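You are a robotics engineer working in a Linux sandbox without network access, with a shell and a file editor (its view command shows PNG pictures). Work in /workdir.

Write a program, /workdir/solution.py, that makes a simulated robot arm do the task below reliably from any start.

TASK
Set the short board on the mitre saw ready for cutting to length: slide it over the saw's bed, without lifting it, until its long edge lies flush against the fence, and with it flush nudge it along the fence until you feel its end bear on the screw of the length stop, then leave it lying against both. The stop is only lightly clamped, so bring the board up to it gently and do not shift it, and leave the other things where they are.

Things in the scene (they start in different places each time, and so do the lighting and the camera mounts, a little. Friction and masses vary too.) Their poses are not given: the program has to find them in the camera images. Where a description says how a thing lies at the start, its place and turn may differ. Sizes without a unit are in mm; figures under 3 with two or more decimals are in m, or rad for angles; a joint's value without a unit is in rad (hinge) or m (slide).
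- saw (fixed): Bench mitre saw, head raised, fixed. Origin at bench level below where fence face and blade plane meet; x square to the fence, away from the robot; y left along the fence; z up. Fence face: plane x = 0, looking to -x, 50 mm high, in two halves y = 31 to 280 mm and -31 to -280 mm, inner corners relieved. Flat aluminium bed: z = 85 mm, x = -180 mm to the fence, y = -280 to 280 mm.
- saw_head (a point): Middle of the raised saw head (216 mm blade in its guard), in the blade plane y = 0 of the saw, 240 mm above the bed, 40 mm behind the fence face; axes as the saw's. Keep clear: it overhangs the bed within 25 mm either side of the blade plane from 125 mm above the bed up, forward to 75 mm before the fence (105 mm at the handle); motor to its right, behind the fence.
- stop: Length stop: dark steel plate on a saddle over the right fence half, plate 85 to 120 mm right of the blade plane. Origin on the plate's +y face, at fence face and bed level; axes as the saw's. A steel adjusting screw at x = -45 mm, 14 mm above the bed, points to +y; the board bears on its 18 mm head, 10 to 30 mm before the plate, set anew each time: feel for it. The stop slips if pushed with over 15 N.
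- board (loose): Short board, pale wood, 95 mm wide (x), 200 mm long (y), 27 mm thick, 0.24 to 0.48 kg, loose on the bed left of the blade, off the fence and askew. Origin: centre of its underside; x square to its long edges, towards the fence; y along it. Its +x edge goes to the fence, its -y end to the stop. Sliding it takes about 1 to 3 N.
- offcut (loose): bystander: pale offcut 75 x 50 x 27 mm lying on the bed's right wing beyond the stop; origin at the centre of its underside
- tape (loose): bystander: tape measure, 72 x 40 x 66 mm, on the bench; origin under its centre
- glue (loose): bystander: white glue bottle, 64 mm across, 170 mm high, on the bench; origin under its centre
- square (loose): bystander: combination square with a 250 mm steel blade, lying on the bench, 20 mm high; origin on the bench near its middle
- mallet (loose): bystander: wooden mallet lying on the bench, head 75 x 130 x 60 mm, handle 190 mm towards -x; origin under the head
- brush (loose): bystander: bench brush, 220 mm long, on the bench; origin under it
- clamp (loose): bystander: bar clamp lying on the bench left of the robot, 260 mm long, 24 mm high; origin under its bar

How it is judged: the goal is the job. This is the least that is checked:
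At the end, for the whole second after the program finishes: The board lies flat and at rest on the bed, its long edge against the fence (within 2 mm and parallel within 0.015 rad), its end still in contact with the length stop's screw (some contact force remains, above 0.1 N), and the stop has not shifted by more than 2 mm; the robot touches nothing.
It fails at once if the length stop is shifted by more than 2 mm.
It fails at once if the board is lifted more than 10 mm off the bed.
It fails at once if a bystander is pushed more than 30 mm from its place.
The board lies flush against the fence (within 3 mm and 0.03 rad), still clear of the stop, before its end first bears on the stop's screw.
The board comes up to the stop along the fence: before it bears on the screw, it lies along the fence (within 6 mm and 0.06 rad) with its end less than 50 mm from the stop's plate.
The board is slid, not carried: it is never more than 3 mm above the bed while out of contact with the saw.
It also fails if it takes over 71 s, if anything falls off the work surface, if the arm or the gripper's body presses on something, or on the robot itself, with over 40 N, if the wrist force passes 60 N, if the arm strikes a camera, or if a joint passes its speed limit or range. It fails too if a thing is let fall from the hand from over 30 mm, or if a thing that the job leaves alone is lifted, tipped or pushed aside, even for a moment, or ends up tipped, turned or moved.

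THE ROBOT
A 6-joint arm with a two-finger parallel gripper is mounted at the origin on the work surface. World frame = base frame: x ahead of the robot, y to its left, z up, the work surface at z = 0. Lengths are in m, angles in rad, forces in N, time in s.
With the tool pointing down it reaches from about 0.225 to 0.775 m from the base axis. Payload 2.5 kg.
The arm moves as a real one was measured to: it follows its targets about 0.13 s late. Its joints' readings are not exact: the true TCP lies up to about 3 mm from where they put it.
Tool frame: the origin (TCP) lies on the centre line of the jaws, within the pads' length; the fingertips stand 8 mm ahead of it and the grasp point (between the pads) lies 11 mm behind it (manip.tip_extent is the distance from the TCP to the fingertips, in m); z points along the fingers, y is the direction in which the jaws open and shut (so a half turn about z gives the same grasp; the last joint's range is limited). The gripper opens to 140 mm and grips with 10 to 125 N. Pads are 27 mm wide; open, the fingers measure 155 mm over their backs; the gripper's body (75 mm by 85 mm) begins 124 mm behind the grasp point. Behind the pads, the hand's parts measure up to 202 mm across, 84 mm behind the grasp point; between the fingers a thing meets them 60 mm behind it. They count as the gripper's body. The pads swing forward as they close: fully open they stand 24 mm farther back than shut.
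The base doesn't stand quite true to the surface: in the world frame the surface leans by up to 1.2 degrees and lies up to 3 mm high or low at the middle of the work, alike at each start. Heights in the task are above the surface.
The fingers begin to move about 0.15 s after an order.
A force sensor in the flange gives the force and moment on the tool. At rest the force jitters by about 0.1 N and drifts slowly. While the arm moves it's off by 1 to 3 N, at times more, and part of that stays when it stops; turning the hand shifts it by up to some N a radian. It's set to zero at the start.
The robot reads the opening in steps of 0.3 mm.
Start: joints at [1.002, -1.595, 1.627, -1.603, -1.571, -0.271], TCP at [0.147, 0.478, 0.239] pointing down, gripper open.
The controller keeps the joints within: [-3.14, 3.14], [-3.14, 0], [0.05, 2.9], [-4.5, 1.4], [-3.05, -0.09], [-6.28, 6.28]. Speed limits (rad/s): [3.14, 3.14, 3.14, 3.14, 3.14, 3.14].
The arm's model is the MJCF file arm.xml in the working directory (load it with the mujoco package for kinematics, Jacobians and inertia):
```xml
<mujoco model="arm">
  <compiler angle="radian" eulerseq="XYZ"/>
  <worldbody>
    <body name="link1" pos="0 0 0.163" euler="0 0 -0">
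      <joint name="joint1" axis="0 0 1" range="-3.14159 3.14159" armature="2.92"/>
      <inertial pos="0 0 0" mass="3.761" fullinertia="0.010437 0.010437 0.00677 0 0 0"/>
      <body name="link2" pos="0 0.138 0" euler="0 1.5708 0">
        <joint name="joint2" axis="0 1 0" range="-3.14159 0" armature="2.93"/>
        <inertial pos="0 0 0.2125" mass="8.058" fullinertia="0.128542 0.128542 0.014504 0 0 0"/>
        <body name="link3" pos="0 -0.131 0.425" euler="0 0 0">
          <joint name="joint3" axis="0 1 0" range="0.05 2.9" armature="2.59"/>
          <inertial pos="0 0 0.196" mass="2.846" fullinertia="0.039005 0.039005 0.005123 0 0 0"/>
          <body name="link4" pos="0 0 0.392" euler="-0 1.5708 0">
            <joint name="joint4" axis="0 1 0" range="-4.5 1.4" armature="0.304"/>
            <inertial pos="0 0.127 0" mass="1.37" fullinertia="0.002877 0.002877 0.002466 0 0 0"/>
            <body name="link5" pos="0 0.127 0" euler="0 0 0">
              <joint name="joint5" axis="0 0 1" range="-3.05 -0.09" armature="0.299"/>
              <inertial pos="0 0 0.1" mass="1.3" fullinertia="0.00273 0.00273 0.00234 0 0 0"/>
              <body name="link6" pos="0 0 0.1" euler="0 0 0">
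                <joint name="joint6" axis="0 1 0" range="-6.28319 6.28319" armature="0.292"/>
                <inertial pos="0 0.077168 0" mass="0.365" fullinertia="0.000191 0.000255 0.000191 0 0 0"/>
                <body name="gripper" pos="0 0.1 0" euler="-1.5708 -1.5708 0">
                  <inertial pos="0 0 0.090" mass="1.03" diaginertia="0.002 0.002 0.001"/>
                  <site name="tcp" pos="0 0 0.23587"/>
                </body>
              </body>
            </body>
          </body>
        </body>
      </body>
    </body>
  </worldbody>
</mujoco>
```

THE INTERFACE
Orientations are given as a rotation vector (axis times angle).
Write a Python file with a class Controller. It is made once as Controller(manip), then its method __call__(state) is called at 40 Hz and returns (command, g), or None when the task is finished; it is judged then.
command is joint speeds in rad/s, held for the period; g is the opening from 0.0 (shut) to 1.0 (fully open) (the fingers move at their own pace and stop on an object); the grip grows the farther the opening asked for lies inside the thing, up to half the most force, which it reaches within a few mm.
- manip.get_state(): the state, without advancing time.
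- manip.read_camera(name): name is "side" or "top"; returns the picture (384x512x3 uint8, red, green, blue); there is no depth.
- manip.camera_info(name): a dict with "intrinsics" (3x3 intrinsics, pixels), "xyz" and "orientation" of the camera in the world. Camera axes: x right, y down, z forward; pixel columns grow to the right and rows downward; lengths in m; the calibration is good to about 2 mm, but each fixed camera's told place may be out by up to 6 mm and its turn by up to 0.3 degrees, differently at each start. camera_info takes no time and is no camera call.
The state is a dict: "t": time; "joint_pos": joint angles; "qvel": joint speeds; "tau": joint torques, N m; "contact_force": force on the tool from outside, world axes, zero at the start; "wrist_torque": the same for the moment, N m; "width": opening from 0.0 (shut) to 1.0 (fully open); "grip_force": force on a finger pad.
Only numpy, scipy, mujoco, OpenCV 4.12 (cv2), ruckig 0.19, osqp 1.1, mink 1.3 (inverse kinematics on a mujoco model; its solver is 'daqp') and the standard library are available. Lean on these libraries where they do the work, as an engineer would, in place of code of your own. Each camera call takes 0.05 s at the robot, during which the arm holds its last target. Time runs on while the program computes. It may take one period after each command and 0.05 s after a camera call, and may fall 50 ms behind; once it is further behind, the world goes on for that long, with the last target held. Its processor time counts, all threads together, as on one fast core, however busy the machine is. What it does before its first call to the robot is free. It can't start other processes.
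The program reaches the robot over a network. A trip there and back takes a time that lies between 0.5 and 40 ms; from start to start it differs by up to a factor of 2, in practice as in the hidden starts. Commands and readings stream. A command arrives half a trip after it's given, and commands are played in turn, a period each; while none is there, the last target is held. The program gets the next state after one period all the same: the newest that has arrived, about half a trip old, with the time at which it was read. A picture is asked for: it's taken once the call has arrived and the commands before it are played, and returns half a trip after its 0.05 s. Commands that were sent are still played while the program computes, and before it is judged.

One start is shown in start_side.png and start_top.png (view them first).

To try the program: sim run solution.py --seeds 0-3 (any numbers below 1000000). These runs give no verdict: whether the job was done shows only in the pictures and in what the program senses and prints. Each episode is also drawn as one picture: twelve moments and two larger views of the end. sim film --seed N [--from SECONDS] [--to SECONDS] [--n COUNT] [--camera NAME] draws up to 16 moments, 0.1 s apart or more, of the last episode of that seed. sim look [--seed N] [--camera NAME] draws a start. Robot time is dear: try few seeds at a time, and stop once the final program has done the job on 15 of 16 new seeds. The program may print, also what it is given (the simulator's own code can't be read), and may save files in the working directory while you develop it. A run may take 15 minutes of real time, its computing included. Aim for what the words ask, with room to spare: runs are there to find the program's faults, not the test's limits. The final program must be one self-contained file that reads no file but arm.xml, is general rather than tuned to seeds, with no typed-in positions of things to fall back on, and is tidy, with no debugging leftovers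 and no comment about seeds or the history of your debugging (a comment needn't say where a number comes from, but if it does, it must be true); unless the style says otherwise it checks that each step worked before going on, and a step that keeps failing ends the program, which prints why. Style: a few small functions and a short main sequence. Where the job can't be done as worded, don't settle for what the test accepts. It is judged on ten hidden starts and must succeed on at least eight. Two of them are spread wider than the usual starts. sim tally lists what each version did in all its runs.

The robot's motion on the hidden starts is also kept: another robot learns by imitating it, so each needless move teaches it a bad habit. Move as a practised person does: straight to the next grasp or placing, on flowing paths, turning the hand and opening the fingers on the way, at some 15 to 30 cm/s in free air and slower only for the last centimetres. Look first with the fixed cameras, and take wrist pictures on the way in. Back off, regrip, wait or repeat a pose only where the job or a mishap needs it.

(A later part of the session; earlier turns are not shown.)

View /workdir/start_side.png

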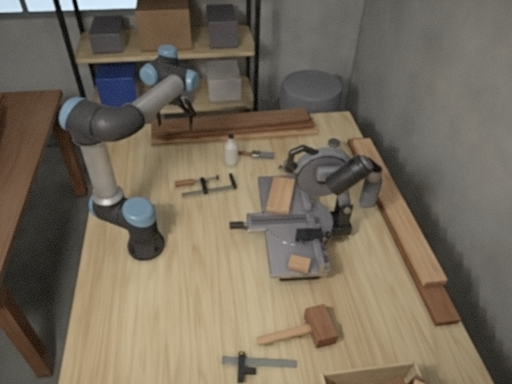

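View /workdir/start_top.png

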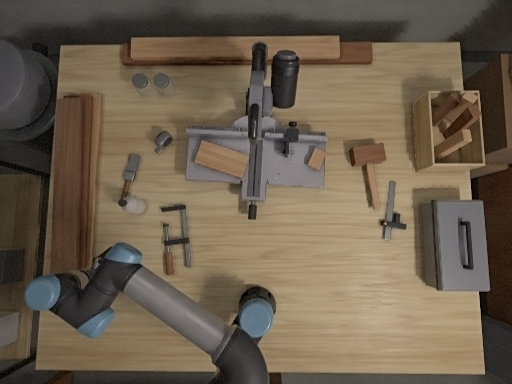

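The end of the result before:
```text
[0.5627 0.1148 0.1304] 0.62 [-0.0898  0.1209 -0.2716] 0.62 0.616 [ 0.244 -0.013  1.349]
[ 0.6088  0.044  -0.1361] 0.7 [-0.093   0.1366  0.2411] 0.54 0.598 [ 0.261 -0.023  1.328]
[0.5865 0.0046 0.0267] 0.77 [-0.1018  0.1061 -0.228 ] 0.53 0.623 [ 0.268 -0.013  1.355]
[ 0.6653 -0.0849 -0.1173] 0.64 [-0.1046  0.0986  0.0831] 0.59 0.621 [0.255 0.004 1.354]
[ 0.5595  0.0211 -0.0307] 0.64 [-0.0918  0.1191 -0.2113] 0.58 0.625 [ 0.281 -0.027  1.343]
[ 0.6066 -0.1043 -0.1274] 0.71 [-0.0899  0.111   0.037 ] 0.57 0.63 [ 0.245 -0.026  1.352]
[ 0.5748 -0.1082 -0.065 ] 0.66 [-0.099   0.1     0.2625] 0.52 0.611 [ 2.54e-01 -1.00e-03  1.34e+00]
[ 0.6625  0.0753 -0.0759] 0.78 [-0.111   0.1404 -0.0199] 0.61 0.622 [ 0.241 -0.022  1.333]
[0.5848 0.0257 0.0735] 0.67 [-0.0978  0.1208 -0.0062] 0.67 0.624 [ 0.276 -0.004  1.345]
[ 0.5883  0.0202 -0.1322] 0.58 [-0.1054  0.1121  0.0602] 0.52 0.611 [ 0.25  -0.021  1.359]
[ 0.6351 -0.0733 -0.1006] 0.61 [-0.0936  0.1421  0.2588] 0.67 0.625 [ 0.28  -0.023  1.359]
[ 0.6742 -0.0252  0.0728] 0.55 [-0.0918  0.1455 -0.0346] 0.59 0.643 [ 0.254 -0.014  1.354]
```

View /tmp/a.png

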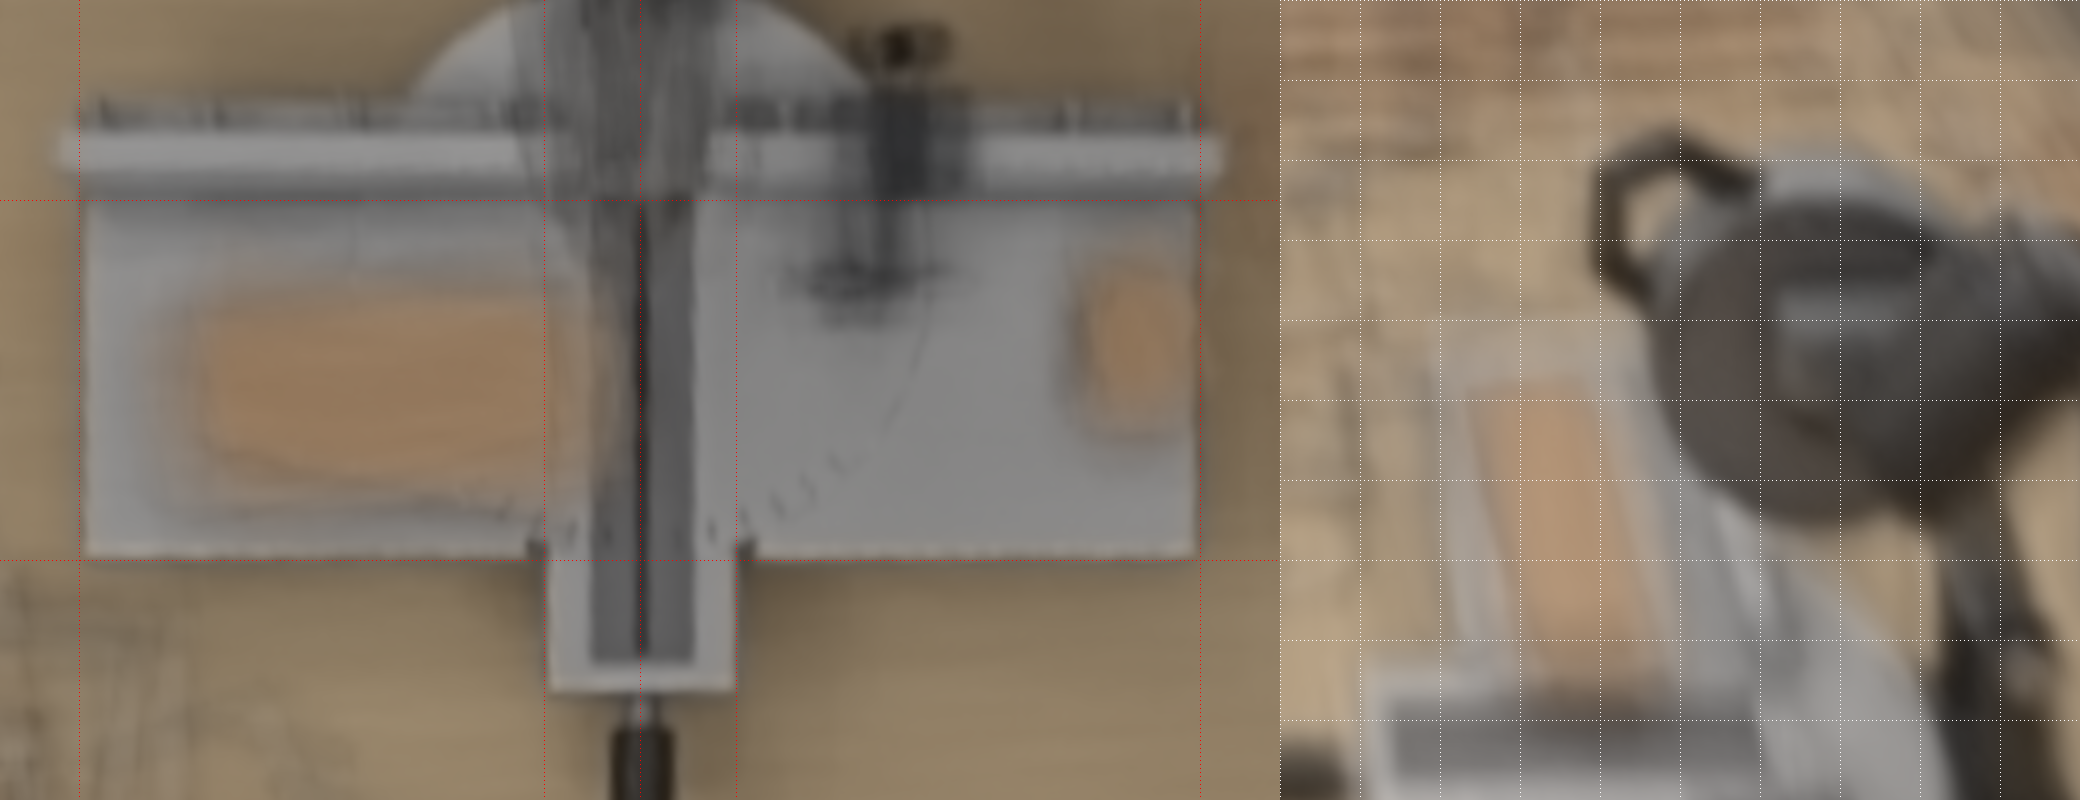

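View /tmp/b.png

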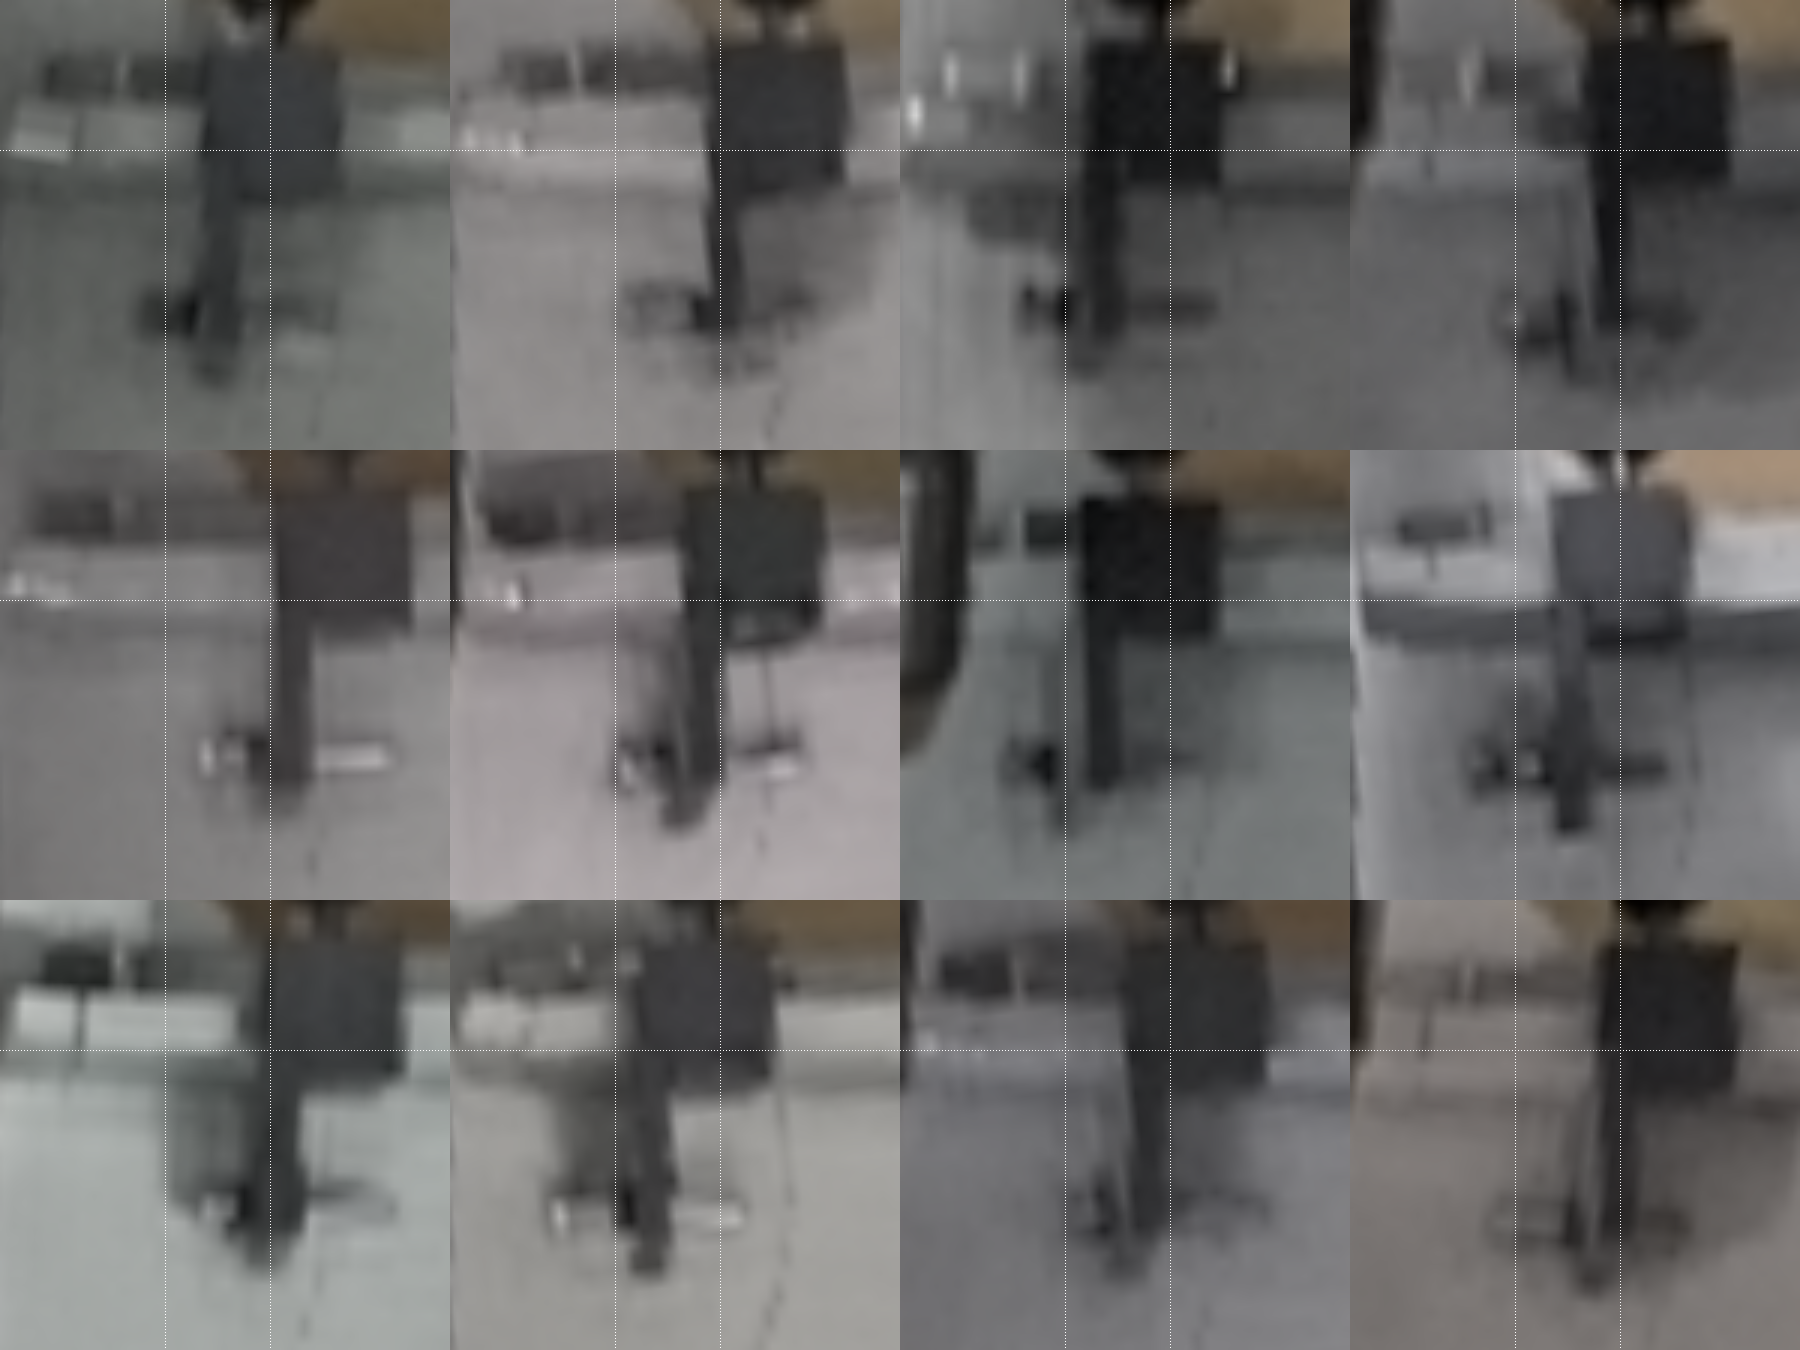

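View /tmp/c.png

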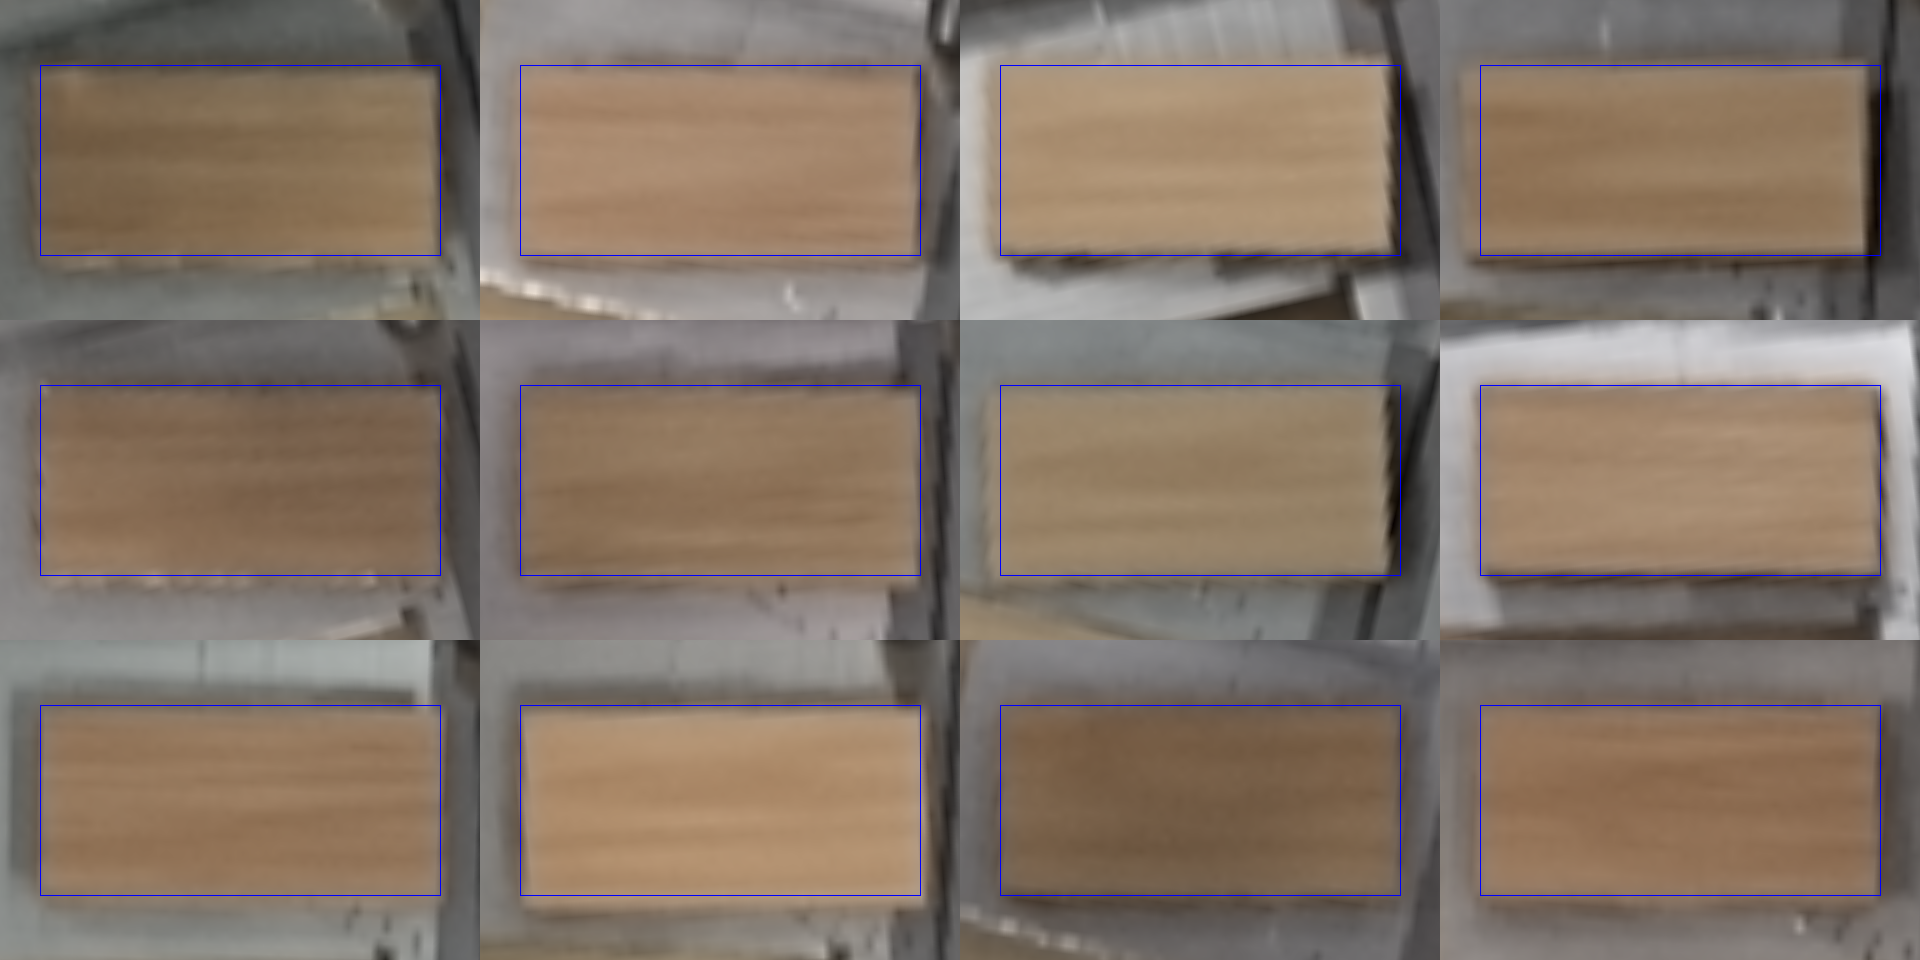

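```bash
cd /workdir; cat > solution.py <<'E'
"""Slide a board against a mitre saw's fence, then along the fence up to the length stop."""
import cv2
import mujoco
import numpy as np
from scipy.optimize import minimize
from scipy.spatial.transform import Rotation

cv2.setNumThreads(1)

DT = 0.025

# Saw, stop and board, in the saw's frame (x to the fence, y left along it).
BED_Z, BED_DEPTH, BED_HALF, NOSE_HALF = 0.085, 0.180, 0.280, 0.047
SADDLE_Z, SADDLE_WIDTH = BED_Z + 0.056, 0.045
SCREW_MIN, SCREW_MAX = 0.010, 0.030
BOARD_W, BOARD_L, BOARD_T = 0.095, 0.200, 0.027

# Hand.
STROKE, PAD_HALF, PAD_THICK, FINGER_LINK = 0.140, 0.0135, 0.0075, 0.100
LEAN = np.radians(12)
SPREAD = 0.080
TIP_Z = BED_Z + 0.012


class Failure(Exception):
    """A step did not work."""


# ---------------------------------------------------------------- seeing

def place(pose, pts):
    """Points (..., 3) of the level frame pose = (x, y, yaw), given in that frame's parent."""
    c, s = np.cos(pose[2]), np.sin(pose[2])
    return np.asarray(pts) @ np.array([[c, s, 0], [-s, c, 0], [0, 0, 1]]) + [pose[0], pose[1], 0]


def grid(xs, ys, z):
    x, y = np.meshgrid(xs, ys, indexing="ij")
    return np.stack([x, y, np.full_like(x, z)], -1)


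class View:
    """A picture from the top camera, as layers that can be sampled at world points."""

    def __init__(self, rgb, info):
        rgb = rgb.astype(np.float32)
        self.light = rgb.mean(2)
        self.warmth = rgb[..., 0] - rgb[..., 2]
        self.xyz = np.asarray(info["xyz"])
        self.matrix = info["intrinsics"] @ Rotation.from_rotvec(info["orientation"]).as_matrix().T

    def woodiness(self, full, blur):
        """0 on grey metal, 1 where red exceeds blue by the share `full` of the light around."""
        return np.clip(self.warmth / (cv2.GaussianBlur(self.light, (0, 0), blur) + 3) / full, 0, 1)

    def sample(self, layer, pts):
        uvw = (pts - self.xyz) @ self.matrix.T
        uv = (uvw[..., :2] / uvw[..., 2:]).astype(np.float32)
        return cv2.remap(layer, uv, None, cv2.INTER_LINEAR, borderMode=cv2.BORDER_REPLICATE)


def outline(lines, z):
    """Points and outward normals along level lines that run anticlockwise round a shape."""
    pts, normals = [], []
    for a, b in lines:
        a, b = np.array([*a, z]), np.array([*b, z])
        length = np.linalg.norm(b - a)
        pts.append(np.linspace(a, b, int(length / 0.008)))
        normals.append(np.tile(np.cross((b - a) / length, [0, 0, 1]), (len(pts[-1]), 1)))
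    return np.vstack(pts), np.vstack(normals)


def fit_outline(view, layer, shape, frame, xs, ys, yaws):
    """Pose in `frame` at which `layer` rises most outwards across the outline, and that rise."""
    pts, normals = shape
    step = xs[1] - xs[0]
    rim = int(np.linalg.norm(pts[:, :2], axis=1).max() / step) + 4
    wide_xs, wide_ys = (a[0] + step * np.arange(-rim, len(a) + rim) for a in (xs, ys))
    flat = view.sample(layer, place(frame, grid(wide_xs, wide_ys, pts[0, 2])))
    shifted = np.lib.stride_tricks.sliding_window_view(flat, (len(xs), len(ys)))

    def coarse(yaw, gap):
        cell = np.rint(place((0, 0, yaw), pts + gap * normals) / step).astype(int) + rim
        return shifted[cell[:, 0], cell[:, 1]].sum(0)

    def rise(pose, gaps=(0.003, 0.006, 0.009)):
        off = np.array(gaps)[:, None, None] * normals
        both = view.sample(layer, place(frame, place(pose, np.vstack([pts + off, pts - off]))))
        return both[:len(gaps)].mean() - both[len(gaps):].mean()

    scores = np.array([coarse(yaw, 0.009) - coarse(yaw, -0.009) for yaw in yaws])
    k, i, j = np.unravel_index(scores.argmax(), scores.shape)
    start, scale = np.array([xs[i], ys[j], yaws[k]]), np.array([step, step, yaws[1] - yaws[0]])
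    best = minimize(lambda d: -rise(start + d * scale), np.zeros(3), method="Nelder-Mead",
                    options=dict(initial_simplex=np.eye(4, 3) - 0.25, xatol=0.03, fatol=1e-3))
    pose = start + best.x * scale
    return pose, rise(pose, [0.009])


def find_saw(view):
    """The saw's pose in the world, from the edge of its grey bed against the wooden bench."""
    d, h, n = -BED_DEPTH, BED_HALF, NOSE_HALF
    left = [((-0.02, h), (d + 0.01, h)), ((d, h - 0.01), (d, n + 0.015)), ((d - 0.01, n), (d - 0.06, n))]
    right = [((b[0], -b[1]), (a[0], -a[1])) for a, b in left]
    pose, rise = fit_outline(view, view.woodiness(0.36, 1), outline(left + right, BED_Z), (0, 0, 0),
                             np.arange(0.35, 0.9, 0.008), np.arange(-0.4, 0.4, 0.008),
                             np.arange(-0.6, 0.61, 0.05))
    if rise < 0.3:
        raise Failure("the saw's bed was not found in the picture")
    return pose


def find_board(view, saw):
    """The board's pose in the saw's frame, from the edge of its top against the grey bed."""
    w, l = BOARD_W / 2, BOARD_L / 2
    corners = [(w, -l), (w, l), (-w, l), (-w, -l)]
    shape = outline(zip(corners, corners[1:] + corners[:1]), BED_Z + BOARD_T)
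    pose, rise = fit_outline(view, -view.woodiness(0.6, 6), shape, saw, np.arange(-0.18, -0.035, 0.005),
                             np.arange(-0.03, 0.25, 0.005), np.arange(-0.8, 0.81, 0.05))
    if rise < 0.25:
        raise Failure("the board was not found in the picture")
    return pose


def find_stop(view, saw):
    """The y of the stop's plate in the saw's frame: the left edge of the dark saddle on the fence."""
    ys = np.arange(-0.055, -0.200, -0.001)
    light = view.sample(view.light, place(saw, grid(np.arange(0.002, 0.018, 0.002), ys, SADDLE_Z)))
    side, width = 8, round(SADDLE_WIDTH / 0.001)
    kernel = np.r_[np.ones(side), -np.ones(side), np.zeros(width - 2 * side), -np.ones(side), np.ones(side)]
    darker = np.correlate(np.log(light + 5).mean(0), kernel) / (2 * side)
    if darker.max() < 0.2:
        raise Failure("the length stop was not found in the picture")
    return ys[darker.argmax() + side] + 0.0005


# ---------------------------------------------------------------- moving

def pad_recess(opening):
    """How far the pads stand back from where they are when shut."""
    sin_shut = -0.049
    return FINGER_LINK * (np.sqrt(1 - sin_shut**2) - np.sqrt(1 - (sin_shut + opening / 2 / FINGER_LINK)**2))


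def glide(start, legs, carry_on):
    """One point per period along straight legs (end, speed), with corners and speed changes rounded."""
    points = np.array([start] + [end for end, _ in legs])
    lengths = np.linalg.norm(np.diff(points[:, :3], axis=0), axis=1)
    times = np.r_[0, np.cumsum(lengths / [speed for _, speed in legs])]
    window = np.hanning(17)
    t = np.arange(1 - len(window), times[-1] / DT + len(window)) * DT
    points = np.vstack([points, points[-1] + np.pad(carry_on, (0, points.shape[1] - 3))])
    times = np.r_[times, times[-1] + 1]
    return np.column_stack([np.convolve(np.interp(t, times, c), window / window.sum(), "valid") for c in points.T])


class Arm:
    def __init__(self):
        self.model = mujoco.MjModel.from_xml_path("arm.xml")
        self.data = mujoco.MjData(self.model)

    def pose(self, q):
        self.data.qpos[:] = q
        mujoco.mj_kinematics(self.model, self.data)
        return self.data.site_xpos[0].copy(), Rotation.from_matrix(self.data.site_xmat[0].reshape(3, 3))

    def solve(self, q, xyz, turn):
        jac = np.zeros((6, 6))
        for _ in range(2):
            at, turned = self.pose(q)
            mujoco.mj_comPos(self.model, self.data)
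            mujoco.mj_jacSite(self.model, self.data, jac[:3], jac[3:], 0)
            error = np.r_[xyz - at, (turn * turned.inv()).as_rotvec()]
            q = q + np.linalg.solve(jac.T @ jac + 1e-6 * np.eye(6), jac.T @ error)
        return q


class Controller:
    def __init__(self, manip):
        self.manip = manip
        self.arm = Arm()
        self.steps = self.job()

    def __call__(self, state):
        self.state = state
        try:
            return next(self.steps, None)
        except Failure as why:
            print("Gave up:", why)
            return None

    def look(self):
        return View(self.manip.read_camera("top"), self.manip.camera_info("top"))

    def force(self):
        return place((0, 0, -self.saw[2]), self.state["contact_force"])

    def command(self, hand):
        """hand = (x, y, z of the fingertips in the saw's frame, opening, share of the turn still to make)."""
        turn = Rotation.from_rotvec(hand[4] * self.swing) * self.turn
        xyz = place(self.saw, hand[:3]) - turn.apply([0, 0, self.manip.tip_extent - pad_recess(hand[3])])
        speed = (self.arm.solve(self.q, xyz, turn) - self.q) / DT
        speed /= max(1, np.abs(speed).max() / 2.5)
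        self.q, self.hand = self.q + speed * DT, hand
        return speed, hand[3] / STROKE

    def take_bearings(self):
        self.q = np.array(self.state["joint_pos"])
        xyz, turned = self.arm.pose(self.q)
        turns = [Rotation.from_euler("ZYZ", [self.saw[2], np.pi - LEAN, spin]) for spin in (0, np.pi)]
        self.turn = min(turns, key=lambda turn: (turned * turn.inv()).magnitude())
        self.swing = (turned * self.turn.inv()).as_rotvec()
        tips = xyz + turned.apply([0, 0, self.manip.tip_extent - pad_recess(STROKE)])
        self.hand = np.r_[place((0, 0, -self.saw[2]), tips - [*self.saw[:2], 0]), STROKE, 1]

    def move(self, legs, carry_on=(0, 0, 0)):
        for hand in glide(self.hand, legs, carry_on):
            yield self.command(hand)

    def hold(self, seconds):
        for _ in range(round(seconds / DT)):
            yield self.command(self.hand)

    def feel(self, velocity, reach, rise):
        speed = np.linalg.norm(velocity)
        seen = []
        for _ in range(int(reach / speed / DT)):
            seen.append(-self.force() @ velocity / speed)
            if len(seen) > 8 and seen[-1] - np.median(seen[-40:-6]) > rise:
                return True
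            yield self.command(self.hand + np.r_[velocity, 0, 0] * DT)
        return False

    def job(self):
        view = self.look()
        self.saw = find_saw(view)
        board, stop = find_board(view, self.saw), find_stop(view, self.saw)
        print(self.saw, board, stop)
        self.take_bearings()
        self.phase = 1
        y = max(board[1] - BOARD_W / 2 * np.sin(board[2]), 0.055 + SPREAD / 2)
        edge = board[0] - BOARD_W / 2 / np.cos(board[2])
        edge -= max((y + s * (SPREAD / 2 + PAD_THICK) - board[1]) * np.tan(board[2]) for s in (-1, 1))
        x0, x1 = edge - PAD_HALF - 0.02, -BOARD_W - PAD_HALF
        v = np.array([0.008, 0, 0])
        yield from self.move([((x0 - 0.03, y + 0.06, TIP_Z + 0.09, SPREAD, 0), 0.28), ((x0, y, TIP_Z + 0.03, SPREAD, 0), 0.22),
                              ((x0, y, TIP_Z, SPREAD, 0), 0.12), ((x1 - 0.016, y, TIP_Z, SPREAD, 0), 0.07)], v)
        self.phase = 2
        ok = yield from self.feel(v, 0.035, 5)
        print("fence", ok, self.hand[0] - x1)
        yield from self.hold(0.6)
        self.phase = 3
        xf = self.hand[0] - x1
        end = board[1] - BOARD_W / 2 * np.sin(board[2]) + BOARD_L / 2 + PAD_THICK
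        yield from self.move([((xf + x1 - 0.015, y, TIP_Z, SPREAD, 0), 0.1), ((xf + x1 - 0.015, end + 0.03, TIP_Z, 0, 0), 0.18),
                              ((xf - 0.075, end + 0.03, TIP_Z, 0, 0), 0.12)])
        yield from self.hold(0.3)
        self.mid = self.look()
        self.phase = 4
        near = stop + SCREW_MAX + BOARD_L + PAD_THICK
        v = np.array([0.0001, -0.004, 0])
        yield from self.move([((xf - 0.070, near + 0.016, TIP_Z, 0, 0), 0.07)], v)
        self.phase = 5
        ok = yield from self.feel(v, 0.05, 3)
        print("stop", ok, self.hand[1] - near + SCREW_MAX)
        yield from self.hold(0.6)
        self.phase = 6
        h = self.hand
        yield from self.move([(h + [0, 0.012, 0, 0, 0], 0.04), (h + [-0.03, 0.04, 0.06, 0, 0], 0.2)])
E
cat > mkdev.sh <<'E'
#!/bin/bash
# wraps the program with logging
cp ${1:-solution.py} dev.py
cat >> dev.py <<'X'

import pickle, time
_Base = Controller
class Controller(_Base):
    def __init__(s, manip):
        super().__init__(manip); s.log=[]; s.pics=[]
    def look(s):
        rgb=s.manip.read_camera('top'); info=s.manip.camera_info('top'); s.pics.append((s.state['t'],rgb,info))
        return View(rgb,info)
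    def __call__(s, st):
        r=super().__call__(st)
        s.log.append((st,getattr(s,'hand',np.zeros(5)).copy(),getattr(s,'phase',0),getattr(s,'q',np.zeros(6)).copy()))
        if r is None:
            s.look()
            name='data/r_%d.pkl'%(time.time()*1e4)
            pickle.dump(dict(log=s.log,pics=s.pics,saw=s.saw),open(name,'wb')); print(name)
        return r
X
E
chmod +x mkdev.sh
cat > /tmp/r.py <<'E'
import sys;sys.path.insert(0,'/workdir')
import pickle,glob,time
from solution import *
D=[pickle.load(open(f,'rb')) for f in sorted(glob.glob('data/g_*.pkl'))]
B=[]
for d in D:
  for k in (0,1):
    t=time.process_time();v=View(d['top'][k],d['top_info'])
    p=find_saw(v);b=find_board(v,p);s=find_stop(v,p);print(p.round(4),np.round(b,4),round(s,4),round(time.process_time()-t,3))
  im=v.sample(d['top'][1],place(p,place(b,grid(np.arange(.08,-.08,-.0005),np.arange(.12,-.12,-.0005),.112)))).astype(np.uint8)[...,::-1].copy()
  cv2.rectangle(im,(40,65),(440,255),(255,0,0));B.append(im)
cv2.imwrite('/tmp/c.png',np.vstack([np.hstack(B[i:i+4]) for i in (0,4,8)]))
class M:
    tip_extent=.008
    def read_camera(s,n):return d['top'][0]
    def camera_info(s,n):return d['top_info']
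c=Controller(M());Q=[]
while (r:=c(d['st'])) is not None: Q.append(np.r_[c.q,r[0]])
Q=np.array(Q);print(len(Q)*DT,Q.min(0).round(2),Q.max(0).round(2),c.swing,c.turn.as_matrix().round(2))
E
python /tmp/r.py; python -c "import matplotlib"
```

View /tmp/c.png

```text
[0.5624 0.1147 0.1303] [-0.0916  0.1227 -0.2684] -0.0975 0.131
[0.5625 0.1149 0.1309] [-0.0915  0.123  -0.2683] -0.0975 0.104
[ 0.6088  0.044  -0.1369] [-0.0955  0.137   0.2388] -0.1155 0.108
[ 0.6088  0.0441 -0.1362] [-0.0954  0.137   0.2372] -0.1155 0.117
[0.5865 0.0045 0.0266] [-0.0992  0.1107 -0.227 ] -0.0915 0.125
[0.5865 0.0049 0.0275] [-0.0993  0.1103 -0.2282] -0.0925 0.11
[ 0.6653 -0.0848 -0.1182] [-0.1061  0.1052  0.0851] -0.1105 0.11
[ 0.6653 -0.0849 -0.1183] [-0.1061  0.1051  0.0896] -0.1095 0.094
[ 0.5596  0.0211 -0.029 ] [-0.0934  0.1198 -0.2177] -0.1215 0.103
[ 0.5595  0.0209 -0.0302] [-0.0934  0.1196 -0.2144] -0.1205 0.098
[ 0.6067 -0.1047 -0.128 ] [-0.0932  0.1117  0.0304] -0.1075 0.113
[ 0.6066 -0.1044 -0.1277] [-0.093   0.1113  0.0288] -0.1075 0.089
[ 0.5748 -0.108  -0.0639] [-0.1016  0.1052  0.2641] -0.0905 0.088
[ 0.5749 -0.1081 -0.0649] [-0.1018  0.1049  0.2692] -0.0905 0.089
[ 0.6626  0.0754 -0.075 ] [-0.1111  0.1414 -0.0199] -0.0975 0.117
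[ 0.6624  0.0751 -0.0768] [-0.1113  0.1415 -0.0179] -0.0975 0.113
[0.5849 0.0257 0.0733] [-0.1002  0.1205 -0.0171] -0.1165 0.101
[0.5848 0.0258 0.0736] [-0.0999  0.1205 -0.012 ] -0.1165 0.093
[ 0.5885  0.0203 -0.1322] [-0.109   0.109   0.0667] -0.0915 0.092
[ 0.5886  0.0201 -0.1321] [-0.1093  0.1096  0.0632] -0.0915 0.095
[ 0.6353 -0.073  -0.0996] [-0.0948  0.1418  0.2494] -0.1055 0.1
[ 0.6352 -0.0731 -0.1012] [-0.0948  0.1415  0.2525] -0.1055 0.095
[ 0.6742 -0.0254  0.0722] [-0.0937  0.1467 -0.0405] -0.1125 0.1
[ 0.6742 -0.0254  0.0724] [-0.0935  0.1468 -0.0407] -0.1125 0.102
[ 0.67420538 -0.02542774  0.07221555] [-0.09369626  0.14671722 -0.04049452] -0.11250000000000004
fence False 0.020765488945012206
stop False -0.004701355390645728
27.125 [-0.14 -1.84  1.63 -2.26 -1.6  -0.27 -0.64 -0.36 -0.32 -0.43 -0.08 -0.35] [ 1.   -1.3   2.12 -1.6  -1.53  0.15  0.37  0.25  0.44  0.4   0.07  0.36] [-0.13865119  0.17406339  1.19616884] [[ 0.98  0.07  0.21]
 [ 0.07 -1.    0.02]
 [ 0.21  0.   -0.98]]
Traceback (most recent call last):
  File "<string>", line 1, in <module>
    import matplotlib
ModuleNotFoundError: No module named 'matplotlib'
```

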